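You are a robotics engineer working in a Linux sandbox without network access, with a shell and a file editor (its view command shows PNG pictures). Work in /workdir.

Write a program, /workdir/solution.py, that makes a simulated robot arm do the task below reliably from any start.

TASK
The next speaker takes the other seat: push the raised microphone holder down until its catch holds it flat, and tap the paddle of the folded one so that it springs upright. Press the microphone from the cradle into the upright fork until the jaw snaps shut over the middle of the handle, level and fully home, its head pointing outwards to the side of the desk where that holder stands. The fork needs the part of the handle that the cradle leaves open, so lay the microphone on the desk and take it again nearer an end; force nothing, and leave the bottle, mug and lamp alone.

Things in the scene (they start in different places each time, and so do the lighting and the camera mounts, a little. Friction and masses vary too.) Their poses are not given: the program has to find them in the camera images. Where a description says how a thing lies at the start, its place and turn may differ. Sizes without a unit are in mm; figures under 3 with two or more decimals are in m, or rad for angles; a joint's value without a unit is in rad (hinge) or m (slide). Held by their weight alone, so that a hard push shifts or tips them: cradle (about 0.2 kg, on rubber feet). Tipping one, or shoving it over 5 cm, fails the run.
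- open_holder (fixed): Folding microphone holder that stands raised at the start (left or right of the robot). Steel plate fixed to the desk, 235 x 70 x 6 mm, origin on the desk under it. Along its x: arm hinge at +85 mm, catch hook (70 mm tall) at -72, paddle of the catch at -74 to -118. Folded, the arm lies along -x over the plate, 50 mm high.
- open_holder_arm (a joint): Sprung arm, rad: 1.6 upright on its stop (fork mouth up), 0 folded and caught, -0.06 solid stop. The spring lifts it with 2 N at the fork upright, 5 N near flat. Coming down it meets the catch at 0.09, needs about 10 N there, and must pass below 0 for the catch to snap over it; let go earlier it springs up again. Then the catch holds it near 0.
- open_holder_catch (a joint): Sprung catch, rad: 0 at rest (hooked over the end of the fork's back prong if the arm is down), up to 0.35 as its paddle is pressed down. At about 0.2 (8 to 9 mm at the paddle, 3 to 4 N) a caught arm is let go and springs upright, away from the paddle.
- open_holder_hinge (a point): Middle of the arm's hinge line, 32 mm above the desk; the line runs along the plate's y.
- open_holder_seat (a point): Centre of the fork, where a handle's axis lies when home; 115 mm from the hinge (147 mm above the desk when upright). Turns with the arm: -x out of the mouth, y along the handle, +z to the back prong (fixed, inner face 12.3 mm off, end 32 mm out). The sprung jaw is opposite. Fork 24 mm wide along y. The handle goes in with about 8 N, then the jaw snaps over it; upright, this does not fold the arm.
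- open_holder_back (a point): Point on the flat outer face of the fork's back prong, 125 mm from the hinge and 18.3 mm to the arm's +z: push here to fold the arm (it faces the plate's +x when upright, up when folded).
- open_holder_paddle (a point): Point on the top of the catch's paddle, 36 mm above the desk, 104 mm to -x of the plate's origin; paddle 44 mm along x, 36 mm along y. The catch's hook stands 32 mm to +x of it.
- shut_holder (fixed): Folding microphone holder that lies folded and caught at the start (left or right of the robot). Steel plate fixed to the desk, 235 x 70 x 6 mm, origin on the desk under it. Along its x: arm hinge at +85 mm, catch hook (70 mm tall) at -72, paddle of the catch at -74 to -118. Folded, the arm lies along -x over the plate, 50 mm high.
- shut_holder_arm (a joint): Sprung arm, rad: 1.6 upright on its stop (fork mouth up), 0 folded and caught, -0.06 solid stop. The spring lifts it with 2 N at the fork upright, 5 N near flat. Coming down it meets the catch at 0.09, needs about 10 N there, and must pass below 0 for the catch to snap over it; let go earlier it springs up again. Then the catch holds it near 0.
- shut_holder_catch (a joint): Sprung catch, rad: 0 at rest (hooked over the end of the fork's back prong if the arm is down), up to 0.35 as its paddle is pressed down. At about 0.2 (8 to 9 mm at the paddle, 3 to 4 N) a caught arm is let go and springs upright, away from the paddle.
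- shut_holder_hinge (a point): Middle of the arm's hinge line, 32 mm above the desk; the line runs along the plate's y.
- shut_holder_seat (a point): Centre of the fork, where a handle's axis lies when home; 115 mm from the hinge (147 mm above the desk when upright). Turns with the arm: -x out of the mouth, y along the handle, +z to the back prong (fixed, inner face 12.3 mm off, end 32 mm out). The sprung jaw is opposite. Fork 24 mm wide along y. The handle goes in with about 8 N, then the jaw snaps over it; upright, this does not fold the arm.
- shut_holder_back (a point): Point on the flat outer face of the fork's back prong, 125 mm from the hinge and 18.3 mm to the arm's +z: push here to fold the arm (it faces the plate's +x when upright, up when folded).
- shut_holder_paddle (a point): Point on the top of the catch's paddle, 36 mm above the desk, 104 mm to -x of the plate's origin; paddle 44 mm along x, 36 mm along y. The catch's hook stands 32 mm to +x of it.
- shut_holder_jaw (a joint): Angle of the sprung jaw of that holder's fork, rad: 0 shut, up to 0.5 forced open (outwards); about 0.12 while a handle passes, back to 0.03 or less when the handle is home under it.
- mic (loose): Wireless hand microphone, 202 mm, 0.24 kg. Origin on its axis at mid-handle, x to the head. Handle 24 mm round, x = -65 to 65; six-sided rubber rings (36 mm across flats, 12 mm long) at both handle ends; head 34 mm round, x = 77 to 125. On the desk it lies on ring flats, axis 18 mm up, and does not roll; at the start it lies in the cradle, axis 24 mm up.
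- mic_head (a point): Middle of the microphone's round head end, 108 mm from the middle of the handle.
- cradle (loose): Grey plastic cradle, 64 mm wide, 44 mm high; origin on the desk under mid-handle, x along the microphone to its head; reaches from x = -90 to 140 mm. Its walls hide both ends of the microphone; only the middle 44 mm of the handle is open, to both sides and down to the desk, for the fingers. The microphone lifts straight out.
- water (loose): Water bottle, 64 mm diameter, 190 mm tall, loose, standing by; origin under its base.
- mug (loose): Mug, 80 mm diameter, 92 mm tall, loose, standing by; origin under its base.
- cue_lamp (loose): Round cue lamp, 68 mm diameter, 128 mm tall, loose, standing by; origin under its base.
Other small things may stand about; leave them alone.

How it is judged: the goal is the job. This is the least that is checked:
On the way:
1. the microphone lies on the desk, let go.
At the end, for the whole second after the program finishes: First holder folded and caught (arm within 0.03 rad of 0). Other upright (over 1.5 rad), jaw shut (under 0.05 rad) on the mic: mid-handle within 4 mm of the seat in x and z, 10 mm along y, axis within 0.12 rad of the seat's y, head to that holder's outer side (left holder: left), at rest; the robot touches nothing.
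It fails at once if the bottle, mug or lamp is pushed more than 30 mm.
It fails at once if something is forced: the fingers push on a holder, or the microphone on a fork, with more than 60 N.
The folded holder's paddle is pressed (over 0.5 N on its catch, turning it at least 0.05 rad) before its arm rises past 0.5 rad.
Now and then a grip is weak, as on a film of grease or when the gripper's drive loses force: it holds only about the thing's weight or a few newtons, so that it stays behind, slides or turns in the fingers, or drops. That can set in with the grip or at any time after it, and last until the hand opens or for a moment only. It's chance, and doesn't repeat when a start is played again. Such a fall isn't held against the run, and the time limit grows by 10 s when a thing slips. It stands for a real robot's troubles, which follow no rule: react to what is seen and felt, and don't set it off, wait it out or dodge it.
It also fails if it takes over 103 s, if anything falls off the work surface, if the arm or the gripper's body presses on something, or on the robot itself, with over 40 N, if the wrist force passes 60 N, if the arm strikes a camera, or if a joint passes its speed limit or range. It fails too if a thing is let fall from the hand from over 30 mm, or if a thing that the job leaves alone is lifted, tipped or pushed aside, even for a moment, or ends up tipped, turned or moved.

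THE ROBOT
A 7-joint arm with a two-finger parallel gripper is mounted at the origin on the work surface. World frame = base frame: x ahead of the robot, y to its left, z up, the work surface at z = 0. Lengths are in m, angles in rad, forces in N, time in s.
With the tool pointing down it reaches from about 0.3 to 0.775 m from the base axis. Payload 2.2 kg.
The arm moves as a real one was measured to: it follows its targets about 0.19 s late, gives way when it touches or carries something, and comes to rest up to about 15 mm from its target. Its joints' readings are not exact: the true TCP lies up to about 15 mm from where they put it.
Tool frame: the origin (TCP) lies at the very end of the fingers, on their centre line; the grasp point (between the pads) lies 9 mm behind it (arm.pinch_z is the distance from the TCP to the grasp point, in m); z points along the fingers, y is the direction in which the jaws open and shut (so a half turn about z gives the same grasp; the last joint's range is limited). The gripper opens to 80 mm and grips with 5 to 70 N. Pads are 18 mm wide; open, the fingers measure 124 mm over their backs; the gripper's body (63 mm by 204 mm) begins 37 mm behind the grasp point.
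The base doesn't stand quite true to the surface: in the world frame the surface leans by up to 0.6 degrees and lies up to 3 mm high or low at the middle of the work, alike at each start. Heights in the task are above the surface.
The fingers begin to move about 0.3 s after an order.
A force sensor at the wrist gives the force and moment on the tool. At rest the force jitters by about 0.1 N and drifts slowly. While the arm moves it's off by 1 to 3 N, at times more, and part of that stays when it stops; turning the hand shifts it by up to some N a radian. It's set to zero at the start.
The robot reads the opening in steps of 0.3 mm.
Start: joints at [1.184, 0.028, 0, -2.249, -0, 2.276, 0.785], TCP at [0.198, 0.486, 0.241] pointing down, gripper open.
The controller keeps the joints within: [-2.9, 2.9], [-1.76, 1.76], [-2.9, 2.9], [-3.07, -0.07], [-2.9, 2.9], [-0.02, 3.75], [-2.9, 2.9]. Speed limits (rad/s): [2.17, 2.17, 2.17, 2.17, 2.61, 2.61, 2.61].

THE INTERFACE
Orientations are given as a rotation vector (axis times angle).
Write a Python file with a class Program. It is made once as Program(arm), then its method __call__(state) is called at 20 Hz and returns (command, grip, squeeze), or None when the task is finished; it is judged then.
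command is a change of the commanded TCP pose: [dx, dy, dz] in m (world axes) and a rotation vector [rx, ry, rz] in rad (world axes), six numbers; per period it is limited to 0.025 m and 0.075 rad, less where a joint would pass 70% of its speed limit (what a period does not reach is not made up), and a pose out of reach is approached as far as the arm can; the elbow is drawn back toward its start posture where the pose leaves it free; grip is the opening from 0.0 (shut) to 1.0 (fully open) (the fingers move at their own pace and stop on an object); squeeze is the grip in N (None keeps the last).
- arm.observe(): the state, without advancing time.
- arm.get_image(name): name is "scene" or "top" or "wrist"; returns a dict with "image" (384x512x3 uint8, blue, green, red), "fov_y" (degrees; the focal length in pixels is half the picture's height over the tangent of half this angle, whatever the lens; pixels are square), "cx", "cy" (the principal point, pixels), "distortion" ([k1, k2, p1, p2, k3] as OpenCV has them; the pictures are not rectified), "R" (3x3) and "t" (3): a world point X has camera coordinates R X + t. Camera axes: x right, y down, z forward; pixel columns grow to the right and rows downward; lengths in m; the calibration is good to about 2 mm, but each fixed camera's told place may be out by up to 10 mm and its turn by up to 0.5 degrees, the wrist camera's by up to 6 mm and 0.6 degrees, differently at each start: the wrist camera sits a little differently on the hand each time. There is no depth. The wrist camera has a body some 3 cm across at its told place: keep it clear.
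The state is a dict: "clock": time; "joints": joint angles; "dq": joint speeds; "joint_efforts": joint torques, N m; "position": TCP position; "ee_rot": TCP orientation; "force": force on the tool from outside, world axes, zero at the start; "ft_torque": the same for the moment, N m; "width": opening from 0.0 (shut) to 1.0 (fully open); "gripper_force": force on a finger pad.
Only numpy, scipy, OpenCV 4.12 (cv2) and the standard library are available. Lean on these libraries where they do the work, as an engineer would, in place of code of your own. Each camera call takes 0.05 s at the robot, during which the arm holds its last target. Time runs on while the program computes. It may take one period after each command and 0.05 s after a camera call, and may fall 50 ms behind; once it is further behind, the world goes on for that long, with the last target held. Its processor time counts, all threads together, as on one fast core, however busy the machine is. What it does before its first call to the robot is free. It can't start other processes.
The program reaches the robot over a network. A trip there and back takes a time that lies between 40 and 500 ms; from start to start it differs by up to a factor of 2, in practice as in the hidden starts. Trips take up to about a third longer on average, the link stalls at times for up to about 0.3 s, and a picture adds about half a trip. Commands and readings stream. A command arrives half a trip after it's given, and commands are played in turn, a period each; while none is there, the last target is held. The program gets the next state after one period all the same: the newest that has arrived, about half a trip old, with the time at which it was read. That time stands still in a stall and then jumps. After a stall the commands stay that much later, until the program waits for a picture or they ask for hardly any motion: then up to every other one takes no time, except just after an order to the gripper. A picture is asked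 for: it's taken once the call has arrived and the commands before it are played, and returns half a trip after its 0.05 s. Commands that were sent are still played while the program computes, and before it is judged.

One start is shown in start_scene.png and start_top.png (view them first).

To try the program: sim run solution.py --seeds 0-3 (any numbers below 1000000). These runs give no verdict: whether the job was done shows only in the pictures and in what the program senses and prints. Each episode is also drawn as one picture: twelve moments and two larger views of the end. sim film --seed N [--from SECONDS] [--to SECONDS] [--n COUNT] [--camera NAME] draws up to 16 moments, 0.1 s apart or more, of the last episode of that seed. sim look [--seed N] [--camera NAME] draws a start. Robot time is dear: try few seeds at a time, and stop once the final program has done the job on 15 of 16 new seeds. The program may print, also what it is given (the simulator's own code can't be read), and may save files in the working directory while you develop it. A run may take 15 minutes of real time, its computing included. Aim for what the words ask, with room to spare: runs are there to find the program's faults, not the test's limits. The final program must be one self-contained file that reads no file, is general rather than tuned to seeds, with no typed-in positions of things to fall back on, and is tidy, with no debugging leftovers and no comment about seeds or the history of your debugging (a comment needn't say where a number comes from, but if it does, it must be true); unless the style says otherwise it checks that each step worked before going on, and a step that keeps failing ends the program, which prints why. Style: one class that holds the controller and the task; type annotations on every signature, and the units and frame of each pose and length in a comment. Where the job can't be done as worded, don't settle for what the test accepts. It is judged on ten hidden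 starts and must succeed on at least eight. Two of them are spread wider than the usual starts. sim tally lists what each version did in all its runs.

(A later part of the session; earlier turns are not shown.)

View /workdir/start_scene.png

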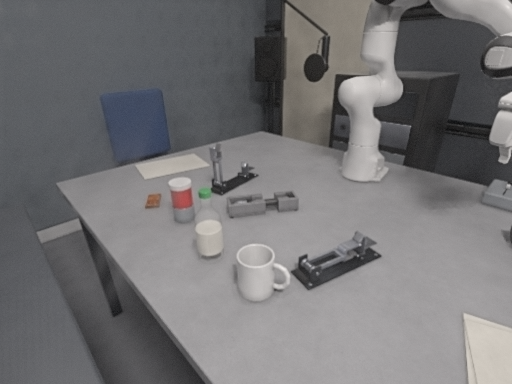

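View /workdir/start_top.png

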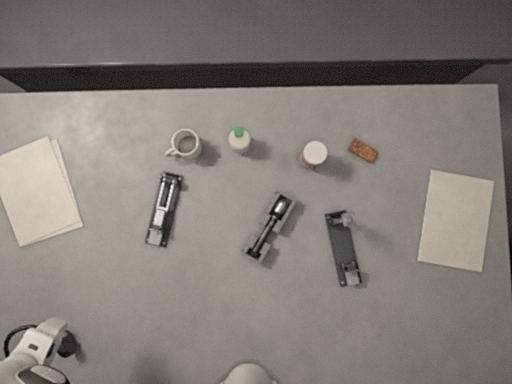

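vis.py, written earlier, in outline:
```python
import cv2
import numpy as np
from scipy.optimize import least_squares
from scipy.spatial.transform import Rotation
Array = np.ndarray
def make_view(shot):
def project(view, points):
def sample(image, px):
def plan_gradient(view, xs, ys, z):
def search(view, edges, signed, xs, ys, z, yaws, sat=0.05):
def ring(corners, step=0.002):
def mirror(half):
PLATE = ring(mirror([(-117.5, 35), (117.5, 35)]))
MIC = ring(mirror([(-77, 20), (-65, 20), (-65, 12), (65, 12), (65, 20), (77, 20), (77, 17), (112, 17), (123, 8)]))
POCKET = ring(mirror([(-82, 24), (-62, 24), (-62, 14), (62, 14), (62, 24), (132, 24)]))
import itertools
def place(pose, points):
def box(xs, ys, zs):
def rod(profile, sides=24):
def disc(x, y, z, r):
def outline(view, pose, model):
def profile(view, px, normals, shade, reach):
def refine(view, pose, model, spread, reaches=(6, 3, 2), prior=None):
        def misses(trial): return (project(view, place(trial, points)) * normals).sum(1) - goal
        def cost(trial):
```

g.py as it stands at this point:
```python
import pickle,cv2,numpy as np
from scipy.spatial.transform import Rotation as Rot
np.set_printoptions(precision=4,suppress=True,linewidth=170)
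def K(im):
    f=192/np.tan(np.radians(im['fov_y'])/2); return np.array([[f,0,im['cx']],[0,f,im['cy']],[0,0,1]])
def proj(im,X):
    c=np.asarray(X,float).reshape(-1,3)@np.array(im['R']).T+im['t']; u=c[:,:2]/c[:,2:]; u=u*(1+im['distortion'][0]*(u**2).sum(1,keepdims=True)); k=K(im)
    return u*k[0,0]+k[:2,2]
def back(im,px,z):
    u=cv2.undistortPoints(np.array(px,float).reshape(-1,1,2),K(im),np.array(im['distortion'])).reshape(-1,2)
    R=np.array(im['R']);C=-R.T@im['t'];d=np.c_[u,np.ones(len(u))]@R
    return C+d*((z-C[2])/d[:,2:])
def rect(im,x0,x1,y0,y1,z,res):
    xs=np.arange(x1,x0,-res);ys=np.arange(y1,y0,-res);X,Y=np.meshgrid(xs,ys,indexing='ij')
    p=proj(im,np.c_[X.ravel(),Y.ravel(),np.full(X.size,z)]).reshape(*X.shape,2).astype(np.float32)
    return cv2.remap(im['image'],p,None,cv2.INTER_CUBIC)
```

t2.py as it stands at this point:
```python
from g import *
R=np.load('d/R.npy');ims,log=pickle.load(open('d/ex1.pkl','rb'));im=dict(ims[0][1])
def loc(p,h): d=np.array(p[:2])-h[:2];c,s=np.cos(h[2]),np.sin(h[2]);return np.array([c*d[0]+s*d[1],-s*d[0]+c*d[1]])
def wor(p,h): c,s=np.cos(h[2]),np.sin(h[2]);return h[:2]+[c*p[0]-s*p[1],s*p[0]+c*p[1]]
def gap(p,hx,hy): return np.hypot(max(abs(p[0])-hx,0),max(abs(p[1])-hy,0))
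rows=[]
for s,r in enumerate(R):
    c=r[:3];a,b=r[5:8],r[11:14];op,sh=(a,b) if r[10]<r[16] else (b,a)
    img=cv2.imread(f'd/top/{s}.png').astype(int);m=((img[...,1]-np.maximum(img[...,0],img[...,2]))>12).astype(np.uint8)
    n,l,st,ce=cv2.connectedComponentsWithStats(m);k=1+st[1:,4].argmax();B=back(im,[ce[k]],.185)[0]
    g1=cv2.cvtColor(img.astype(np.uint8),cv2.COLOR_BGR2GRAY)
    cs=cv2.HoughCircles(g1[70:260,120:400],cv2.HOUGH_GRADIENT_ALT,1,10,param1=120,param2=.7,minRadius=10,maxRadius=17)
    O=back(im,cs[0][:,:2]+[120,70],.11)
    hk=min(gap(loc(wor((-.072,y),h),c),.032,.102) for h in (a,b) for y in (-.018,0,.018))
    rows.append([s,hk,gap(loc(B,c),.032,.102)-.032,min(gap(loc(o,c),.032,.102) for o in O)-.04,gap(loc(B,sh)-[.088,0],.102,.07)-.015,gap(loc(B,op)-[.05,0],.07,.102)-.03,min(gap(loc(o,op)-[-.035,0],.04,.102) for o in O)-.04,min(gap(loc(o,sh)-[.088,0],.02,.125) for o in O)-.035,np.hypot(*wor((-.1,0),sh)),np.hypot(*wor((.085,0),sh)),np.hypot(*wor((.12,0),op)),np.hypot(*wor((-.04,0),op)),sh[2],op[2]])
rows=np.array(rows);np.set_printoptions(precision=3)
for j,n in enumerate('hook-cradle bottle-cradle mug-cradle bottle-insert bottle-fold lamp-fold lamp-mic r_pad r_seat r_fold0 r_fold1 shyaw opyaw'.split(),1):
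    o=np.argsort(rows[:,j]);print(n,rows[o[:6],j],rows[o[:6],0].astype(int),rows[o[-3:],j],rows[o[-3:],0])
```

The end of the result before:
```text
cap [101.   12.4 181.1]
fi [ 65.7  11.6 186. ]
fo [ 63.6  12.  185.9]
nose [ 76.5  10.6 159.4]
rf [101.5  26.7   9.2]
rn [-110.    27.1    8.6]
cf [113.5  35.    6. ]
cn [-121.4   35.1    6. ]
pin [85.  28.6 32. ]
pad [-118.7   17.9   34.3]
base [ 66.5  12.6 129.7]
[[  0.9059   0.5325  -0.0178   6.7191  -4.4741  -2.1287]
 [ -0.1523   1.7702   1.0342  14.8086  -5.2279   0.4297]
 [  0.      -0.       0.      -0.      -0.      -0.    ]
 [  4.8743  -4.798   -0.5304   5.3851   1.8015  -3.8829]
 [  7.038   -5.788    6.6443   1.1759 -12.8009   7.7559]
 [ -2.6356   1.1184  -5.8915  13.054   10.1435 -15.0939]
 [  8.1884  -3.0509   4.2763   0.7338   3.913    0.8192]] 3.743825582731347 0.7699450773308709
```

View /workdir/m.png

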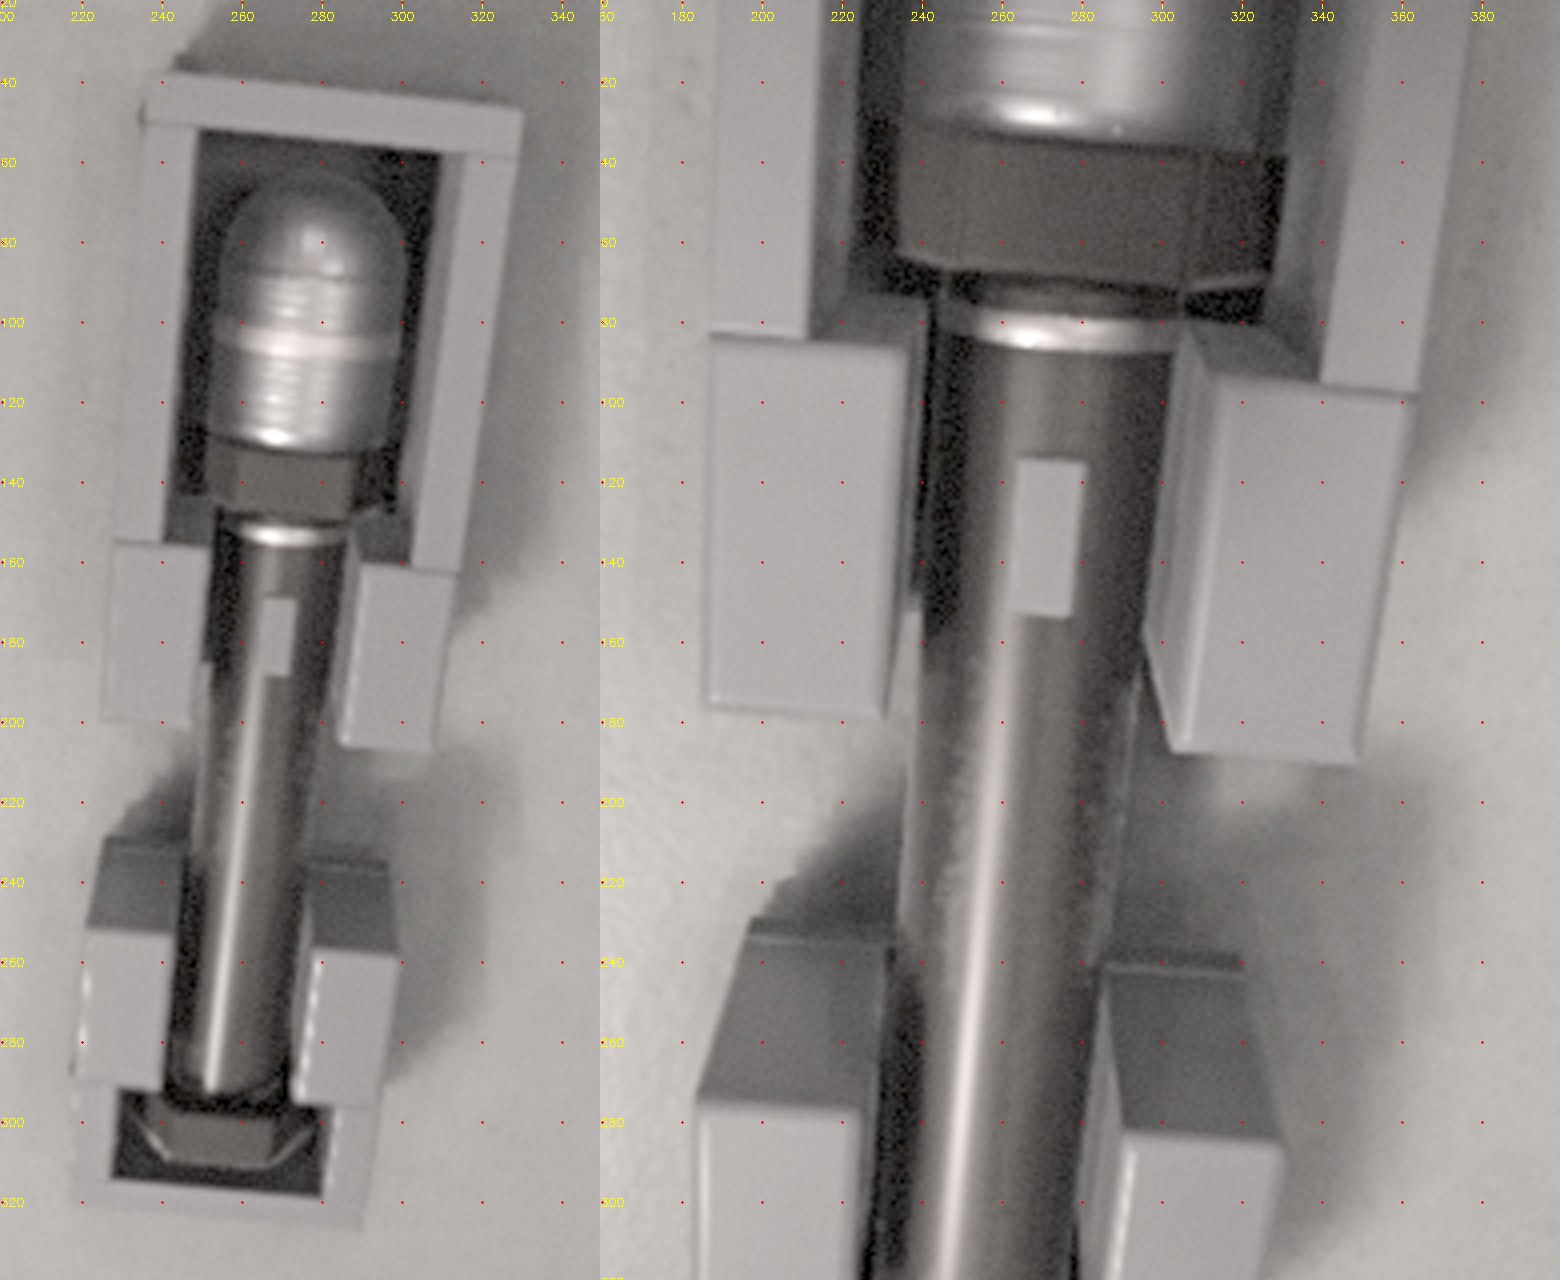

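```bash
cd /workdir; cat > t4.py <<'E'
from vis import *
import g,pickle,time
ims,log=pickle.load(open('d/ex2.pkl','rb'))
S=[im for n,im,_,_ in ims if n=='wrist'][1:];W=[make_view(im) for im in S]
px=np.array([(236,38),(330,47),(290,327),(217,321),(249,52),(309.5,58),(240,155),(302,161),(252,156),(248,200),(289,160),(285,206),(243,252),(240,291),(277,257),(274,294),(229,292),(227,314),(280,318),(283,296)])
M=np.array([(140,32,44),(140,-32,44),(-90,-32,44),(-90,32,44)])*1e-3
p=least_squares(lambda p:(project(W[7],place(np.r_[p,0,0],M))-px[:4]).ravel(),[.6,-.06,0,-.4]);print(p.x,p.fun);p=p.x
print(((g.back(S[7],px,p[2]+.044)-p[:3])@Rotation.from_euler('z',p[3]).as_matrix()*1e3).round(1))
print(((g.back(S[7],[(270,149),(271,132),(269,169),(268,188)],p[2]+.04)-p[:3])@Rotation.from_euler('z',p[3]).as_matrix()*1e3).round(1))
E
python3 t4.py
```

```text
[ 0.599  -0.057   0.0053 -0.4071] [ 0.8335 -0.1477 -0.8395 -0.0093  0.512  -0.0484 -0.5177  0.2648]
[[139.9  32.6  44. ]
 [140.1 -32.6  44. ]
 [-90.1 -31.6  44. ]
 [-89.7  31.6  44. ]
 [131.3  22.9  44. ]
 [131.3 -19.3  44. ]
 [ 57.6  23.2  44. ]
 [ 57.3 -23.1  44. ]
 [ 57.7  14.3  44. ]
 [ 22.9  14.3  44. ]
 [ 57.1 -13.4  44. ]
 [ 20.6 -14.5  44. ]
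 [-21.7  14.6  44. ]
 [-58.   14.2  44. ]
 [-23.6 -13.   44. ]
 [-58.3 -14.3  44. ]
 [-59.8  23.2  44. ]
 [-81.7  23.5  44. ]
 [-81.6 -21.9  44. ]
 [-59.5 -22.   44. ]]
[[63.2  1.3 40. ]
 [76.1  1.9 40. ]
 [47.8  0.5 40. ]
 [32.6 -0.2 40. ]]
```

```bash
cd /workdir; cat > solution.py <<'E'
"""Change seats: fold one microphone holder, raise the other, and clip the microphone into it.

Conventions
-----------
Lengths are in m, angles in rad, forces in N and times in s, unless a comment says mm or px.
A pose is [x, y, z, yaw, pitch, roll] (intrinsic z-y-x), in the world frame unless stated.
The hand frame has its origin at the TCP, x towards the wrist camera and z up, away from the
fingertips, so a hand that points straight down has zero pitch and roll.
Holder, cradle and microphone frames are those of the task description.

The top camera finds things roughly. Each is then measured with the wrist camera, by fitting
its outline to the picture, so that most of the error of the joint readings cancels.
"""
import itertools
from collections import deque
from collections.abc import Generator, Sequence
from typing import Any

import cv2
import numpy as np
from scipy.optimize import least_squares
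from scipy.spatial.transform import Rotation

Array = np.ndarray
View = dict[str, Any]
Command = tuple[Array, float, float]
# A convex part of a model: (layer, shade, corners in m in the thing's frame). It hides the
# outlines of the parts in its own and lower layers. Its shade says how it looks against its
# surroundings.
Part = tuple[int, int | None, Array]
DARK, LIGHT, EITHER, UNSEEN = 1, -1, 0, None

PERIOD = 0.05
FLIP = Rotation.from_euler("x", np.pi)  # tool frame in the hand frame
FULL_OPENING = 0.08


# ---------------------------------------------------------------- poses and shapes

def pose(x: float = 0.0, y: float = 0.0, z: float = 0.0,
         yaw: float = 0.0, pitch: float = 0.0) -> Array:
    """A pose (m, rad) without roll."""
    return np.array([x, y, z, yaw, pitch, 0.0])


def attitude(frame: Array) -> Rotation:
    return Rotation.from_euler("ZYX", frame[3:])


def as_pose(origin: Array, turn: Rotation, near_yaw: float) -> Array:
    """The pose of this origin (m) and turn, with its yaw within half a turn of near_yaw."""
    yaw, pitch, roll = turn.as_euler("ZYX")
    return np.r_[origin, near_yaw + (yaw - near_yaw + np.pi) % (2 * np.pi) - np.pi, pitch, roll]


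def place(frame: Array, points: Array) -> Array:
    """Points (m) given in the frame, expressed in the frame's parent."""
    return frame[:3] + points @ attitude(frame).as_matrix().T


def compose(frame: Array, local: Array) -> Array:
    """A pose given in the frame, expressed in the frame's parent."""
    return as_pose(place(frame, local[:3]), attitude(frame) * attitude(local), frame[3] + local[3])


def inverse(frame: Array) -> Array:
    """The pose of the frame's parent in the frame."""
    back = attitude(frame).inv()
    return as_pose(-back.apply(frame[:3]), back, -frame[3])


def level(frame: Array) -> Array:
    return pose(*frame[:4])


def at_height(frame: Array, z: float) -> Array:
    """The pose moved to this world height (m)."""
    return np.r_[frame[:2], z, frame[3:]]


def box(xs: Sequence[float], ys: Sequence[float], zs: Sequence[float]) -> Array:
    """Corners (m) of a box whose bounds are given in mm."""
    return np.array(list(itertools.product(xs, ys, zs))) * 1e-3


def lathe(profile: Sequence[tuple[float, float]], sides: int = 24) -> Array:
    """Corners (m) of a body turned about x, from (x, radius) pairs in mm."""
    turns = np.arange(sides) * 2 * np.pi / sides
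    return np.array([(x, r * np.cos(a), r * np.sin(a)) for x, r in profile for a in turns]) * 1e-3


def slab(profile: Sequence[tuple[float, float]], half_width: float) -> Array:
    """Corners (m) of a prism along y, from (x, z) pairs and its half width in mm."""
    return np.array([(x, y, z) for x, z in profile for y in (-half_width, half_width)]) * 1e-3


# ---------------------------------------------------------------- the things

HINGE = np.array([0.085, 0.0, 0.032])  # m, holder frame
UPRIGHT = 1.6                          # rad, arm on its stop
SEAT_RADIUS = 0.115                    # m from the hinge
BACK_FACE = 0.0183                     # m from the arm's centre line to the prong's outer face
SEAT = pose(*(HINGE + SEAT_RADIUS * np.array([-np.cos(UPRIGHT), 0, np.sin(UPRIGHT)])))  # holder frame
MIC_ON_DESK, MIC_IN_CRADLE = 0.018, 0.024  # m, height of the microphone's axis

RIVET = lathe([(0, 4.3)], 10)[:, [1, 2, 0]]  # m, about its own centre
PLATE: list[Part] = [
    (0, DARK, box((-120, 115), (-35, 35), (0, 6))),
    *[(1, LIGHT, RIVET + (x, y, 0.007)) for x in (-0.108, 0.103) for y in (-0.027, 0.027)],
    (2, UNSEEN, box((-119, -55), (-18, 18), (30, 36))),  # paddle
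    (2, UNSEEN, box((-78, -58), (-18, 18), (30, 70))),   # hook
    (2, UNSEEN, box((72, 98), (-26, 26), (6, 42)))]      # hinge block
RAISED: list[Part] = PLATE + [
    (2, UNSEEN, box((78, 96), (-17, 17), (30, 127))),    # arm
    (2, UNSEEN, box((68, 108), (-13, 13), (127, 183)))]  # fork
# The upright fork, in the level frame at its seat.
PRONG_END = lathe([(-15, 0.1), (-14, 2.2), (-12, 3), (12, 3), (14, 2.2), (15, 0.1)], 12)[:, [1, 0, 2]]
FORK: list[Part] = [
    (2, EITHER, PRONG_END + (0.0162, 0.0, 0.0315)),
    (2, EITHER, slab([(-19, 36.6), (-21.3, 36), (-11, 9), (-8.3, 10)], 12)),  # the jaw's flare
    (1, EITHER, slab([(11.8, -18), (17.8, -18), (19.2, 31), (13.2, 31)], 12)),  # back prong
    (1, EITHER, box((-18.8, 17.8), (-12, 12), (-18, -12.5))),                 # floor
    (1, UNSEEN, box((-19, -9), (-12, 12), (-13, 10)))]                        # foot of the jaw
MIC: list[Part] = [
    (0, DARK, lathe([(-65, 12), (65, 12)])),
    (0, DARK, lathe([(-77, 20.8), (-65, 20.8)], 6)),
    (0, DARK, lathe([(65, 20.8), (77, 20.8)], 6)),
    (0, DARK, lathe([(77, 17), (108, 17), (114.5, 15.7), (120, 12), (123.7, 6.5), (125, 0.1)]))]
CRADLE: list[Part] = [  # the dark openings in its top, and the bare middle of the handle
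    (1, DARK, box((58, 132), (-23, 23), (44,))),
    (1, DARK, box((-82, -58), (-23, 23), (44,))),
    (1, DARK, box((22, 58), (-14, 14), (44,))),
    (1, DARK, box((-58, -22), (-14, 14), (44,))),
    (1, UNSEEN, box((-22, 22), (-5, 5), (44,))),
    (0, DARK, lathe([(-24, 12), (24, 12)]) + (0.0, 0.0, MIC_IN_CRADLE))]
FINGERTIPS: list[Part] = [  # hand frame, fully open: the black pads, and what hides their backs
    part for side in (-1, 1) for part in (
        (0, DARK, box((-8.8, 8.8), (side * 40.3, side * 50), (0, 18))),
        (0, UNSEEN, box((-11, 11), (side * 49, side * 70), (-2, 30))))]


# ---------------------------------------------------------------- vision

def make_view(shot: dict[str, Any]) -> View:
    """Log brightness of a picture, with its camera: rot (world to camera), eye (m, world)."""
    grey = cv2.cvtColor(shot["image"], cv2.COLOR_BGR2GRAY).astype(np.float32)
    rot = np.array(shot["R"])
    return {"log": np.log(cv2.GaussianBlur(grey, (0, 0), 0.8) + 25.0),
            "focal": grey.shape[0] / 2 / np.tan(np.radians(shot["fov_y"]) / 2),
            "centre": np.array([shot["cx"], shot["cy"]]),
            "distortion": np.array(shot["distortion"], float),
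            "limit": np.array(grey.shape[::-1]) - 4.0,  # px, last usable column and row
            "rot": rot, "eye": -rot.T @ shot["t"]}


def project(view: View, points: Array) -> Array:
    """Pixels of world points (m)."""
    k1, k2, p1, p2, k3 = view["distortion"]
    cam = (points - view["eye"]) @ view["rot"].T
    ray = cam[..., :2] / np.maximum(cam[..., 2:], 0.01)
    r2 = np.minimum((ray ** 2).sum(-1, keepdims=True), 1.5)  # held beyond the picture's corners
    skew = np.array([p2, p1])
    gain = 1 + r2 * (k1 + r2 * (k2 + r2 * k3)) + 2 * (ray @ skew)[..., None]
    return view["centre"] + view["focal"] * (ray * gain + r2 * skew)


def unproject(view: View, pixels: Array, z: float) -> Array:
    """World points (m) at height z that are seen at these pixels."""
    rays = cv2.undistortPoints(((pixels - view["centre"]) / view["focal"]).reshape(-1, 1, 2),
                               np.eye(3), view["distortion"])[:, 0]
    rays = np.c_[rays, np.ones(len(rays))] @ view["rot"]
    return view["eye"] + rays * (z - view["eye"][2]) / rays[:, 2:]


def sample(view: View, pixels: Array) -> Array:
    """Log brightness at a two-dimensional array of pixels."""
    return cv2.remap(view["log"], pixels.astype(np.float32), None, cv2.INTER_LINEAR,
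                     borderMode=cv2.BORDER_REPLICATE)


def outline(view: View, frame: Array, model: list[Part], spacing: float = 4.0) -> Array:
    """Visible outline of a model at this pose, about every `spacing` px.

    Each row is a point (m, the thing's frame), its outward normal in the picture, and its shade.
    """
    hulls = []
    for _, _, corners in model:
        pixels = project(view, place(frame, corners))
        order = cv2.convexHull(pixels.astype(np.float32), returnPoints=False)[:, 0]
        sides = np.roll(pixels[order], -1, 0) - pixels[order]
        lengths = np.linalg.norm(sides, axis=1) + 1e-9
        normals = np.c_[sides[:, 1], -sides[:, 0]] / lengths[:, None]
        hulls.append((corners[order], lengths, normals, (pixels[order] * normals).sum(1)))
    rows = []
    for k, ((layer, shade, _), (corners, lengths, normals, _)) in enumerate(zip(model, hulls)):
        if shade is UNSEEN:
            continue
        ends = np.r_[0, np.cumsum(lengths)]
        count = int(np.clip(ends[-1] / spacing, min(12, ends[-1] / 2), 200))
        along = (np.arange(count) + 0.5) * ends[-1] / count
        points = np.column_stack([np.interp(along, ends, np.r_[c, c[0]]) for c in corners.T])
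        pixels = project(view, place(frame, points))
        seen = (pixels > 4).all(1) & (pixels < view["limit"]).all(1)
        for j, (_, _, faces, offsets) in enumerate(hulls):
            if j != k and model[j][0] >= layer:
                seen &= (pixels @ faces.T - offsets).max(1) > 0.5
        rows.append(np.c_[points, normals[np.searchsorted(ends, along) - 1], np.full(count, shade)][seen])
    return np.vstack(rows)


def sweep(view: View, frame: Array, model: list[Part], reach: Sequence[int],
          turns: Sequence[float] = (0.0,), blur: float = 1.5) -> tuple[Array, float]:
    """Best pose of a model, and its score (0 to 1), from matching the direction of its edges.

    The model is slid level by up to `reach` px (columns, rows) and turned by each of `turns`.
    """
    smooth = cv2.GaussianBlur(view["log"], (0, 0), blur)
    slope = (cv2.Sobel(smooth, -1, 1, 0) + 1j * cv2.Sobel(smooth, -1, 0, 1)) / 8
    slope = slope / np.hypot(np.abs(slope), 0.03)
    signed = model[0][1] != EITHER
    slope = slope if signed else slope ** 2
    reach = np.array(reach)
    field = cv2.copyMakeBorder(np.dstack([slope.real, slope.imag]).astype(np.float32),
                               reach[1], reach[1], reach[0], reach[0], cv2.BORDER_CONSTANT)
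    best, best_score = frame, 0.0
    for turn in turns:
        trial = frame + pose(yaw=turn)
        edge = outline(view, trial, model, spacing=2.0)
        if len(edge) < 20:
            continue
        points = place(trial, edge[:, :3])
        pixels = np.rint(project(view, points)).astype(int)
        low, high = pixels.min(0), pixels.max(0) + 1
        normal = edge[:, 3] + 1j * edge[:, 4]
        normal = (normal * edge[:, 5] if signed else normal ** 2) / len(edge)
        kernel = np.zeros((*(high - low)[::-1], 2), np.float32)
        np.add.at(kernel, tuple((pixels - low).T[::-1]), np.c_[normal.real, normal.imag])
        far = high + 2 * reach
        scores = cv2.matchTemplate(field[low[1]:far[1], low[0]:far[0]], kernel, cv2.TM_CCORR)
        _, score, _, peak = cv2.minMaxLoc(scores)
        if score > best_score:
            middle = points.mean(0)
            moved = unproject(view, project(view, middle) + peak - reach, middle[2])[0]
            best, best_score = trial + pose(*(moved - middle)), score
    return best, best_score


def refine(view: View, frame: Array, model: list[Part], spread: Array,
           reaches: Sequence[int] = (7, 4, 2)) -> tuple[Array, float]:
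    """Fit a model's outline to the edges within `reaches` px of it, round by round.

    spread is how far each entry of the starting pose may be out (m, rad).
    Returns the pose and the share of the outline that lies on an edge.
    """
    start, share = frame, 0.0
    for reach in reaches:
        edge = outline(view, frame, model)
        if len(edge) < 20:
            return frame, 0.0
        points, normals, shades = edge[:, :3], edge[:, 3:5], edge[:, 5:]
        pixels = project(view, place(frame, points))
        steps = np.arange(-reach - 0.5, reach + 0.6, 0.5)
        line = sample(view, pixels[:, None] + steps[:, None] * normals[:, None])
        steps, slope = steps[1:-1], line[:, 2:] - line[:, :-2]
        slope = np.where(shades == EITHER, np.abs(slope), slope * shades)
        peak = (slope * np.exp(-0.5 * (steps / reach) ** 2)).argmax(1).clip(1, len(steps) - 2)
        before, top, after = (slope[np.arange(len(edge)), peak + k] for k in (-1, 0, 1))
        found = top > 0.015
        between = np.clip(0.25 * (before - after) / np.minimum(before - 2 * top + after, -1e-6), -0.5, 0.5)
        goal = (pixels * normals).sum(1) + steps[peak] + between

        def misses(trial: Array) -> Array:
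            """Distance (px) from each outline point to its edge."""
            return (project(view, place(trial, points)) * normals).sum(1) - goal

        def cost(change: Array) -> Array:
            miss = misses(start + change * spread)[found] / (reach / 4)
            return np.r_[reach / 6 * np.sign(miss) * np.sqrt(np.log1p(miss ** 2)), change]

        frame = start + spread * least_squares(cost, (frame - start) / spread, max_nfev=6, ftol=1e-3).x
        share = float(np.mean(found & (np.abs(misses(frame)) < 1.5)))
    return frame, share


def rail_contrast(view: View, holder: Array) -> float:
    """Contrast across the middle of a holder's plate: high when the arm lies over it."""
    grid = np.stack(np.meshgrid(np.arange(-0.03, 0.05, 0.003), np.arange(-0.021, 0.022, 0.003),
                                [0.02], indexing="ij"), -1)[:, :, 0]  # m, holder frame
    return float(sample(view, project(view, place(holder, grid))).std(1).mean())


def free_spot(view: View, cradle: Array, seat: Array) -> Array:
    """A pose (world) for the microphone on bare desk, handy for the cradle and the seat."""
    edges = np.hypot(cv2.Sobel(view["log"], -1, 1, 0), cv2.Sobel(view["log"], -1, 0, 1)) / 8 > 0.035
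    room = cv2.distanceTransform((~edges).astype(np.uint8), cv2.DIST_L2, 5) * view["eye"][2] / view["focal"]
    # m, microphone frame: the microphone, and the gripper's body at either grip
    footprint = np.vstack([box(range(-80, 130, 20), (-20, 20), (0,)),
                           box((-30, 0, 40, 75), range(-100, 101, 25), (0,))])
    spots = np.array([(r * np.cos(b), r * np.sin(b), 0.0)
                      for r in np.arange(0.36, 0.57, 0.02) for b in np.arange(-1.0, 1.01, 0.04)])
    spots = spots[(spots[:, 0] < 0.5) & (np.abs(spots[:, 1]) < 0.42)]
    bearings = np.arctan2(spots[:, 1], spots[:, 0])
    detour = np.linalg.norm(spots - cradle[:3], axis=1) + np.linalg.norm(spots - seat[:3], axis=1)
    best, best_merit = cradle, -np.inf
    for yaw in np.linspace(cradle[3], seat[3], 7):
        pixels = project(view, spots[:, None] + place(pose(yaw=yaw), footprint))
        clearance = cv2.remap(room, pixels.astype(np.float32), None, cv2.INTER_LINEAR).min(1)
        merit = np.minimum(clearance, 0.045) - 0.02 * detour - 0.002 * abs(yaw - seat[3])
        merit[np.abs(yaw - bearings) > 1.7] = -np.inf
        k = merit.argmax()
        if merit[k] > best_merit and clearance[k] > 0.012:
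            best, best_merit = pose(*spots[k, :2], MIC_ON_DESK, yaw), merit[k]
    if best_merit == -np.inf:
        raise RuntimeError("no bare desk to lay the microphone on")
    return best


# ---------------------------------------------------------------- the robot

SAFE_Z = 0.22        # m, TCP height at which a held microphone clears everything on the desk
CRADLE_GRIP = pose(x=0.003, z=-0.008)  # hand in the microphone's frame, at mid-handle
END_GRIP = pose(x=0.044, z=-0.007)     # the same near the head, clear of the fork
SQUEEZE = 65.0
ATTEMPTS = 3
# How far (m, rad) a first guess of a pose may be out.
ON_DESK = np.array([0.02, 0.02, 0.01, 0.1, 0.006, 0.006])
LOOSE = np.array([0.02, 0.02, 0.02, 0.1, 0.05, 0.02])
IN_HAND = np.array([0.005, 0.002, 0.004, 0.02, 0.05, 0.03])


class Program:
    """The controller and the task. Each step is a generator that yields one command a period."""

    def __init__(self, arm: Any) -> None:
        self.arm = arm
        self.state = arm.observe()
        self.goal = self.hand()            # world pose where the hand should be
        self.sent = self.goal.copy()       # world pose commanded so far
        self.trim = np.zeros(6)            # added to the goal against friction and sag (m, rad)
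        self.trail = deque([self.goal] * 18, maxlen=18)  # recent goals
        self.forces = deque([np.zeros(3)], maxlen=8)     # recent readings, N, world axes
        self.tare = np.zeros(3)            # N, world axes
        self.fresh = False                 # whether the last state was a new one
        self.opening, self.squeeze = FULL_OPENING, SQUEEZE
        self.mount = pose()                # wrist camera in the hand frame, as told
        self.mount_fix = pose()            # the fingers as seen, in the hand frame as told
        self.finger_row = np.inf           # px, where the fingers begin in the wrist picture
        self.steps = self.task()

    def __call__(self, state: dict[str, Any]) -> Command | None:
        self.fresh = state["clock"] > self.state["clock"]
        self.state = state
        self.forces.append(np.array(state["force"]))
        try:
            return next(self.steps, None)
        except RuntimeError as reason:
            print(f"Stopped at {state['clock']:.1f} s: {reason}.")
            return None

    # ------------------------------------------------------------ sensing

    def hand(self) -> Array:
        """World pose of the hand as read, with the yaw that the last joint's range implies."""
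        x, y, _ = self.state["position"]
        return as_pose(np.array(self.state["position"]), Rotation.from_rotvec(self.state["ee_rot"]) * FLIP,
                       np.arctan2(y, x) + np.pi / 4)

    def force(self) -> Array:
        """Force on the hand (N, world axes) since the last tare, lightly smoothed."""
        return np.mean(list(self.forces)[-2:], axis=0) - self.tare

    def zero_force(self) -> None:
        self.tare = np.mean(self.forces, axis=0)

    def gap(self) -> float:
        """Distance between the pads (m)."""
        return self.state["width"] * FULL_OPENING

    def wrist_view(self) -> View:
        """A wrist picture with the corrected camera pose, and the hand's world pose at the time."""
        view = make_view(self.arm.get_image("wrist"))
        camera = as_pose(view["eye"], Rotation.from_matrix(view["rot"].T), 0.0)
        hand = compose(camera, inverse(self.mount))
        view["hand"] = as_pose(hand[:3], attitude(hand), self.goal[3])
        camera = compose(compose(hand, inverse(self.mount_fix)), self.mount)
        view["eye"], view["rot"] = camera[:3], attitude(camera).as_matrix().T
        view["limit"][1] = self.finger_row - 6
        return view

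    def calibrate(self) -> None:
        """Correct the wrist camera's mount from where it sees the open fingertips."""
        view, hand = make_view(self.arm.get_image("wrist")), self.hand()
        self.mount = compose(inverse(hand), as_pose(view["eye"], Rotation.from_matrix(view["rot"].T), 0.0))
        seen, _ = sweep(view, hand, FINGERTIPS, (40, 40), blur=2.5)
        seen, share = refine(view, seen, FINGERTIPS, np.array([0.004] * 3 + [0.005] * 3), (10, 5, 3))
        self.mount_fix = compose(inverse(hand), seen)
        if share < 0.4 or np.linalg.norm(self.mount_fix[:3]) > 0.013:
            raise RuntimeError("the wrist camera does not see the fingertips")
        self.finger_row = project(view, place(seen, box((9,), (-45, 45), (0,))))[:, 1].min()

    def survey(self) -> tuple[View, Array, Array, Array]:
        """The top view, and rough world poses of the cradle, the raised and the folded holder."""
        view = make_view(self.arm.get_image("top"))
        turns = np.radians(np.arange(-54, 55, 3))
        metre = view["focal"] / view["eye"][2]  # px per m on the desk
        cradle, score = sweep(view, pose(0.5), CRADLE, (int(0.28 * metre), int(0.22 * metre)), turns, 0.3)
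        holders = []
        for side in (-1, 1):
            middle = pose(0.5, cradle[1] + side * 0.37)
            holder, holder_score = sweep(view, middle, PLATE[:1], (int(0.3 * metre), int(0.22 * metre)), turns, 0.3)
            holders.append(holder)
            score = min(score, holder_score)
        if score < 0.2:
            raise RuntimeError("the top camera does not show the cradle and both holders")
        raised, folded = (holders[k] for k in np.argsort([rail_contrast(view, h) for h in holders]))
        return view, cradle, raised, folded

    # ------------------------------------------------------------ motion

    def tick(self, goal: Array, trim_height: bool = True) -> Generator[Command, None, None]:
        """Command one period. At low speed, the hand's distance from its recent path is trimmed away."""
        self.goal = goal
        self.trail.append(goal)
        scale = np.array([1, 1, 1, 0.2, 0.2, 0.2])  # m per m and per rad
        errors = np.array(self.trail)[:-5] - self.hand()
        if self.fresh and np.linalg.norm((self.trail[0] - self.trail[-6]) * scale) < 0.06:
            error = errors[np.linalg.norm(errors * scale, axis=1).argmin()]
            error[2] *= trim_height
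            self.trim = np.clip(self.trim + 1.3 * PERIOD * error, -0.035 / scale, 0.035 / scale)
        target = goal + self.trim
        change = np.r_[target[:3] - self.sent[:3], (attitude(target) * attitude(self.sent).inv()).as_rotvec()]
        self.sent = target
        yield change, self.opening / FULL_OPENING, self.squeeze

    def hold(self, duration: float, trim_height: bool = True) -> Generator[Command, None, None]:
        for _ in range(round(duration / PERIOD)):
            yield from self.tick(self.goal, trim_height)

    def settle(self, tolerance: float = 0.0015, patience: float = 2.0) -> Generator[Command, None, None]:
        """Wait until the hand has stayed within the tolerance (m) of its goal for a moment."""
        calm = 0
        for _ in range(round(patience / PERIOD)):
            error = self.goal - self.hand()
            near = np.abs(error[:3]).max() < tolerance and np.abs(error[3:]).max() < 10 * tolerance
            calm = calm + 1 if near else 0
            if calm >= 3:
                return
            yield from self.tick(self.goal)

    def move(self, *waypoints: Array, speed: float = 0.3,
             limit: float = 18.0) -> Generator[Command, None, bool]:
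        """Move through world poses at a mean speed (m/s), rounding the corners.

        Returns False, having backed off, if the force passes the limit (N).
        """
        start = self.goal
        legs = np.diff(np.vstack([start, *waypoints]), axis=0)
        lengths = np.linalg.norm(legs[:, :3], axis=1)
        durations = np.maximum.reduce([lengths / speed, np.abs(legs[:, 3:]).max(1) / 0.9,
                                       1.6 * np.sqrt(lengths), np.full(len(legs), PERIOD)])
        overlaps = 0.35 * np.minimum(durations[:-1], durations[1:])
        begins = np.r_[0, np.cumsum(durations[:-1] - overlaps)]
        for k in range(int(np.ceil((begins[-1] + durations[-1]) / PERIOD))):
            if np.linalg.norm(self.force()) > limit:
                yield from self.back_off()
                return False
            phase = np.clip(((k + 1) * PERIOD - begins) / durations, 0, 1)
            yield from self.tick(start + (0.5 - 0.5 * np.cos(np.pi * phase)) @ legs)
        return True

    def back_off(self) -> Generator[Command, None, None]:
        """Retrace the last second of the path."""
        for goal in list(self.trail)[::-1]:
            yield from self.tick(goal, trim_height=False)

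    def go(self, *waypoints: Array, speed: float = 0.3) -> Generator[Command, None, None]:
        """A move through what should be free space."""
        if not (yield from self.move(*waypoints, speed=speed, limit=25.0)):
            raise RuntimeError("the hand ran into something")

    def travel(self, goal: Array, clear: float = SAFE_Z) -> Generator[Command, None, None]:
        """Go to a world pose, crossing the desk with the TCP at least `clear` (m) up."""
        up = [at_height(self.goal, clear)] if self.goal[2] < clear - 0.01 else []
        over = [at_height(goal, clear)] if goal[2] < clear - 0.01 else []
        yield from self.go(*up, *over, goal)

    def press(self, floor: float, limit: float, speed: float) -> Generator[Command, None, bool]:
        """Go down at this speed (m/s) to a force limit (N; True) or a TCP height (m, world; False)."""
        while self.force()[2] < limit and np.linalg.norm(self.force()) < 30.0:
            if self.hand()[2] < floor or self.goal[2] < floor - 0.06:
                return False
            yield from self.tick(self.goal - pose(z=speed * PERIOD * self.fresh), trim_height=False)
        return True

    def relax(self) -> Generator[Command, None, None]:
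        """Take the load off after a press by bringing the goal back up to the hand."""
        yield from self.move(at_height(self.goal, self.hand()[2]), speed=0.05, limit=np.inf)

    def fingers(self, opening: float) -> Generator[Command, None, None]:
        """Move the fingers to an opening (m) and wait until they stop."""
        self.opening = opening
        before, gaps = self.gap(), deque(maxlen=3)
        for _ in range(50):
            yield from self.tick(self.goal, trim_height=False)
            if self.fresh:
                gaps.append(self.gap())
            stopped = len(gaps) == 3 and np.ptp(gaps) < 0.0005 and abs(self.gap() - before) > 0.002
            if stopped or abs(self.gap() - opening) < 0.003:
                return

    def reachable(self, hand: Array) -> Array:
        """The world pose with its yaw brought into the last joint's range."""
        middle = np.arctan2(hand[1], hand[0]) + np.pi / 4
        hand = as_pose(hand[:3], attitude(hand), middle)
        hand[3] = np.clip(hand[3], middle - 2.8, middle + 2.8)
        return hand

    # ------------------------------------------------------------ looking

    def viewpoint(self, thing: Array, x: float, distance: float) -> Array:
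        """World pose of the hand that centres a thing's point x (m) above the fingers, `distance` m off."""
        ray = attitude(self.mount).apply([0.0, -0.085, 1.0])  # hand frame
        sight = self.mount[:3] + distance * ray / np.linalg.norm(ray)
        return self.reachable(compose(level(thing), pose(*(np.array([x, 0, 0]) - sight))))

    def measure(self, guess: Array, model: list[Part], spread: Array,
                reach: int = 55) -> Generator[Command, None, tuple[View, Array, float]]:
        """Let the arm stop and fit a model within `reach` px of a guess: view, world pose, quality."""
        yield from self.hold(0.25)
        view = self.wrist_view()
        found, _ = sweep(view, guess, model, (reach, reach), (-0.035, 0.0, 0.035))
        return view, *refine(view, found, model, spread)

    def locate(self, name: str, guess: Array, model: list[Part], x: float,
               distance: float) -> Generator[Command, None, tuple[View, Array]]:
        """Look at a thing that stands on the desk: the view and the thing's world pose."""
        for attempt in range(ATTEMPTS):
            yield from self.travel(self.viewpoint(guess, x - 0.02 * attempt, distance + 0.02 * attempt))
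            view, found, share = yield from self.measure(guess, model, ON_DESK, 55 + 15 * attempt)
            if share > 0.5:
                return view, level(found)
        raise RuntimeError(f"the wrist camera does not find the {name}")

    # ------------------------------------------------------------ the holders

    def fold(self, holder: Array) -> Generator[Command, None, None]:
        """Push the raised arm down along its arc with the shut fingertips until the catch holds it."""
        def pushing(angle: float) -> Array:
            """World pose of the hand whose rear fingertip edge lies on the back of the fork."""
            outward = np.array([-np.cos(angle), 0, np.sin(angle)])
            normal = np.array([np.sin(angle), 0, np.cos(angle)])
            return compose(holder, pose(*(HINGE + 0.128 * outward + BACK_FACE * normal + (0.009, 0, 0))))

        self.opening = 0.0
        view, holder = yield from self.locate("raised holder", holder, RAISED, 0.0, 0.42)
        for _ in range(ATTEMPTS):
            yield from self.travel(compose(pushing(UPRIGHT), pose(x=0.016)))
            yield from self.hold(0.2)
            self.zero_force()
            yield from self.move(pushing(UPRIGHT), speed=0.06)
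            for angle in np.arange(UPRIGHT, 0.15, -0.55 * PERIOD):
                if np.linalg.norm(self.force()) > 25.0:
                    raise RuntimeError("the raised holder does not give way")
                yield from self.tick(pushing(angle))
            yield from self.move(at_height(pushing(0.0), self.goal[2]), limit=25.0)
            yield from self.press(pushing(-0.1)[2], 16.0, 0.03)
            yield from self.hold(0.2, trim_height=False)
            yield from self.move(at_height(self.goal, 0.1), limit=np.inf)
            yield from self.travel(compose(holder, pose(0.03, 0.0, SAFE_Z)))
            yield from self.hold(0.1)
            if rail_contrast(self.wrist_view(), holder) > 0.13:
                return
        raise RuntimeError("the catch does not hold the raised holder down")

    def release(self, holder: Array, side: float) -> Generator[Command, None, Array]:
        """Tap the folded holder's paddle; returns the world pose of the microphone when it is home."""
        self.opening = 0.0
        view, holder = yield from self.locate("folded holder", holder, PLATE, 0.0, 0.42)
        for attempt in range(ATTEMPTS):
            # The hand leans back, which keeps the camera out of the springing arm's way.
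            above = compose(holder, pose(-0.100, 0.0, 0.058, pitch=-0.38))
            yield from self.go(at_height(above, 0.14), above)
            yield from self.settle(0.003, 1.0)
            self.zero_force()
            yield from self.press(holder[2] + 0.027 - 0.004 * attempt, 8.0 + 2 * attempt, 0.035)
            yield from self.hold(0.15, trim_height=False)
            yield from self.move(at_height(above, 0.1), limit=np.inf)
            self.opening = 0.06
            yield from self.travel(compose(holder, pose(0.05, side * 0.005, 0.245, side * np.pi / 2)))
            view, found, share = yield from self.measure(holder, RAISED, ON_DESK, 30)
            if share > 0.5 and rail_contrast(view, found) < 0.13:
                return compose(self.find_seat(view, found), pose(yaw=side * np.pi / 2))
            yield from self.fingers(0.0)
        raise RuntimeError("the folded holder does not spring up")

    def find_seat(self, view: View, holder: Array) -> Array:
        """World pose of the upright fork's seat, with the holder's yaw."""
        expected = level(compose(holder, SEAT))
        seat, _ = sweep(view, expected, FORK, (14, 14), blur=0.7)
        seat, share = refine(view, seat, FORK, np.array([0.003, 0.003, 0.0003, 0.002, 0.002, 0.002]), (3, 2))
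        return level(seat) if share > 0.5 else expected

    # ------------------------------------------------------------ the microphone

    def holding(self) -> bool:
        return 0.019 < self.gap() < 0.029

    def in_hand(self, expected: Array) -> Generator[Command, None, Array | None]:
        """The microphone's pose in the hand frame, or None if it is not about where expected."""
        yield from self.hold(0.1, trim_height=False)
        if not self.holding():
            return None
        view = self.wrist_view()
        mic, _ = sweep(view, compose(view["hand"], expected), MIC, (12, 45), blur=2.5)
        mic, share = refine(view, mic, MIC, IN_HAND, (14, 7, 3))
        held = compose(inverse(view["hand"]), mic)
        slip = np.abs(held - expected)
        return held if share > 0.45 and slip[0] < 0.008 and slip[2] < 0.006 and slip[4] < 0.08 else None

    def grasp(self, mic: Array, grip: Array) -> Generator[Command, None, Array | None]:
        """Take the microphone (world pose) and lift it a little; its pose in the hand, or None."""
        hand = self.reachable(compose(np.r_[mic[:5], 0.0], grip))
        self.opening, self.squeeze = 0.06, SQUEEZE
        yield from self.go(hand + pose(z=0.05))
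        yield from self.settle(0.003, 1.0)
        self.zero_force()
        if not (yield from self.move(hand, speed=0.05, limit=8.0)):
            return None
        yield from self.settle(0.002, 1.2)
        yield from self.fingers(0.0)
        if self.holding():
            yield from self.move(hand + pose(z=0.024), speed=0.06)
            yield from self.hold(0.2)
            held = yield from self.in_hand(inverse(grip))
            if held is not None:
                return held
            yield from self.press(hand[2] + 0.003, 5.0, 0.03)
            yield from self.relax()
        yield from self.fingers(0.06)
        return None

    def lay(self, spot: Array, held: Array) -> Generator[Command, None, None]:
        """Lower the microphone, held at this pose in the hand, onto the spot (world) and let go."""
        hand = compose(spot, inverse(np.r_[held[:5], 0.0]))
        yield from self.go(at_height(hand, self.goal[2]), hand + pose(z=0.025))
        yield from self.hold(0.3)
        self.zero_force()
        yield from self.press(hand[2] - 0.015, 3.0, 0.025)
        yield from self.relax()
        yield from self.fingers(0.06)

    def insert(self, home: Array, held: Array) -> Generator[Command, None, bool]:
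        """Press the held microphone into the fork, to its home pose (world), and let go."""
        def hand_for(lift: float, shy: float) -> Array:
            """World pose of the hand with the handle `lift` m above the seat, `shy` m towards the jaw."""
            to_jaw = np.sign(home[3]) * shy
            return compose(compose(home, pose(y=to_jaw, z=lift)), inverse(np.r_[held[:5], 0.0]))

        yield from self.travel(hand_for(0.075, 0.002))
        yield from self.hold(0.2)
        held = yield from self.in_hand(held)
        if held is None:
            return False
        yield from self.go(hand_for(0.052, 0.002), speed=0.05)
        yield from self.settle()
        self.zero_force()
        yield from self.move(hand_for(0.024, 0.001), speed=0.03)
        yield from self.press(hand_for(-0.005, 0.0)[2], 15.0, 0.02)
        yield from self.hold(0.3, trim_height=False)
        yield from self.relax()
        yield from self.hold(0.3, trim_height=False)
        yield from self.in_hand(held)
        yield from self.fingers(0.06)
        return True

    def task(self) -> Generator[Command, None, None]:
        self.calibrate()
        top, cradle, raised, folded = self.survey()
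        side = np.sign(folded[1] - raised[1])
        spot = free_spot(top, cradle, compose(folded, SEAT + pose(yaw=side * np.pi / 2)))
        yield from self.fold(raised)
        self.opening = 0.06
        view, cradle = yield from self.locate("cradle", cradle, CRADLE, 0.025, 0.4)
        mic = cradle + pose(z=MIC_IN_CRADLE)
        held = yield from self.grasp(mic, CRADLE_GRIP)
        if held is None:
            raise RuntimeError("no grasp")
        up = at_height(self.goal, 0.16)
        yield from self.go(up, compose(up, pose(x=-np.clip(np.hypot(*up[:2]) - 0.4, 0.0, 0.1))))
        yield from self.lay(spot, held)
        mic = compose(self.hand(), held)
        home = yield from self.release(folded, side)
        yield from self.travel(self.viewpoint(mic, 0.024, 0.36))
        view, mic, share = yield from self.measure(mic, MIC, LOOSE)
        held = yield from self.grasp(level(mic), END_GRIP)
        if held is None:
            raise RuntimeError("no grasp")
        yield from self.insert(home, held)
        yield from self.go(self.goal + pose(z=0.06), self.viewpoint(home, 0.024, 0.3))
        view, mic, share = yield from self.measure(home, MIC, LOOSE)
        print(compose(inverse(home), mic), share)
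E
cat > devtail.py <<'E'

# ---- dev wrapper
import pickle, os, time
np.set_printoptions(precision=4, suppress=True, linewidth=170)
_L = {"log": [], "fits": [], "ev": [], "shots": []}
_mv, _rf, _rc, _P = make_view, refine, rail_contrast, Program
def make_view(shot):
    v = _mv(shot); v["idx"] = len(_L["shots"]); _L["shots"].append(shot); return v
def _name(m): return next((k for k, v in globals().items() if v is m and k.isupper()), "?")
def _now(): return _L["log"][-1][0]["clock"] if _L["log"] else 0
def refine(view, frame, model, *a, **k):
    r = _rf(view, frame, model, *a, **k)
    _L["fits"].append(({k: v for k, v in view.items() if k != "log"}, frame, r[0], r[1], _name(model), _now()))
    return r
def rail_contrast(v, h):
    r = _rc(v, h); _L["ev"].append((_now(), "rails %.3f" % r)); return r
def _wrap(n):
    f = getattr(_P, n)
    def g(self, *a, **k):
        t = _now(); r = yield from f(self, *a, **k)
        s = r if not isinstance(r, tuple) else [x for x in r if not isinstance(x, dict)]
        _L["ev"].append((_now(), f"{n} ({_now()-t:.1f}s) -> {s}" + (f" F={self.force()} z={self.hand()[2]:.4f} floor={a[0]:.4f}" if n == "press" else f" err={(self.goal-self.hand())*1e3}" if n == "settle" else "")))
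        return r
    return g
class Program(_P):
    def __call__(self, st):
        try:
            r = _P.__call__(self, st)
        except Exception:
            import traceback; traceback.print_exc(); r = None
        _L["log"].append((dict(st), self.goal.copy(), self.trim.copy(), self.hand(), self.force()))
        if r is None or st["clock"] > 101 and len(_L["log"]) % 100 == 0:
            _L["fix"] = self.mount_fix; _L["mount"] = self.mount
            import hashlib; h = hashlib.md5(_L["shots"][0]["R"].tobytes() + repr(_L["shots"][0]["cx"]).encode()).hexdigest()[:6]
            pickle.dump(_L, open(f"d/run_{h}.pkl", "wb")); print("ID", h)
        return r
import inspect
for _n, _f in list(vars(_P).items()):
    if inspect.isgeneratorfunction(_f) and _n not in ("tick", "hold", "move", "go", "travel", "relax", "fingers", "task"): setattr(Program, _n, _wrap(_n))
E
cat > t5.py <<'E'
from solution import *
import pickle,time
np.set_printoptions(precision=4,suppress=True,linewidth=170)
def draw(view,img,p,model,k=1.5):
    d=cv2.resize((255*(img/255.)**.75).astype(np.uint8),None,fx=k,fy=k,interpolation=cv2.INTER_CUBIC)
    e=outline(view,p,model)
    for q,s in zip(project(view,place(p,e[:,:3])),e[:,5]):
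        cv2.circle(d,(int((q[0]+.5)*k),int((q[1]+.5)*k)),1,{1:(0,0,255),0:(0,255,0),-1:(255,80,0)}[int(s)],-1)
    return d
if __name__=='__main__':
    cv2.setNumThreads(1)
    ims,log=pickle.load(open('d/ex2.pkl','rb'))
    class A:
        def observe(s): return ims[2][2]
        def get_image(s,n): return s.im
    a=A();P=Program(a);F=[]
    for s in range(60):
        a.im=dict(ims[2][1],image=cv2.imread(f'd/wr/{s}.png'))
        try:P.calibrate();F.append(P.mount_fix)
        except RuntimeError as e:print(s,e,P.mount_fix)
    F=np.array(F)*1e3;print(F.mean(0),F.std(0),np.linalg.norm(F[:,:3],axis=1).max())
    a.im=ims[2][1];t=time.time();P.calibrate();print(P.mount_fix,P.mount,time.time()-t);o=[draw(make_view(a.im),a.im['image'],compose(P.hand(),P.mount_fix),FINGERTIPS)]
    S=[im for n,im,_,_ in ims if n=='wrist'][1:]
    for i,m,g in [(0,RAISED,pose(.5,.3,0,-.36)),(2,RAISED,pose(.5,.3,0,-.36)),(3,RAISED,pose(.5,.3,0,-.36)),(6,RAISED,pose(.5,.3,0,-.36)),(9,PLATE,pose(.52,-.19,0,.12)),(7,CRADLE,pose(.61,-.05,0,-.39)),(8,CRADLE,pose(.6,-.055,0,-.39))]:
        a.im=S[i];t=time.time();v=P.wrist_view();f,sc=sweep(v,g,m,(55,55),(-.035,0,.035));f,sh=refine(v,f,m,ON_DESK);print(i,f,sc,sh,time.time()-t,rail_contrast(v,f));o.append(draw(v,a.im['image'],f,m))
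        if i in(0,2,3):
            s=P.find_seat(v,f);print('  seat',compose(inverse(compose(f,SEAT)),s)*1e3,s)
            if i==3:o.append(draw(v,a.im['image'],s,FORK))
    cv2.imwrite('m.png',np.vstack([np.hstack(o[i:i+3]) for i in range(0,9,3)]))
    R=np.load('d/R.npy');o=[]
    for s in range(140):
        a.im=dict(ims[0][1],image=cv2.imread(f'd/top/{s}.png'));t=time.time()
        try: v,c,r,f=P.survey()
        except RuntimeError as e: print(s,e);continue
        t1=time.time();A_,B_=(R[s,5:8],R[s,11:14]) if R[s,10]<R[s,16] else (R[s,11:14],R[s,5:8])
        e=np.r_[c[[0,1,3]]-R[s,:3],r[[0,1,3]]-A_,f[[0,1,3]]-B_]
        if (np.abs(e)>[.012,.012,.06]*3).any():print(s,e)
        try: sp=free_spot(v,c,compose(f,SEAT+pose(yaw=np.sign(f[1]-r[1])*np.pi/2)))
        except RuntimeError as e: print(s,e);continue
        if s in (0,1,3,7,11,12,26,27,31,33,92,58,54,85,102,39): o.append(draw(v,a.im['image'],sp,MIC,1)[100:,50:450])
    print(t1-t,time.time()-t1)
    cv2.imwrite('m2.png',np.vstack([np.hstack(o[i:i+4]) for i in range(0,len(o)//4*4,4)]))
E
python3 t5.py
```

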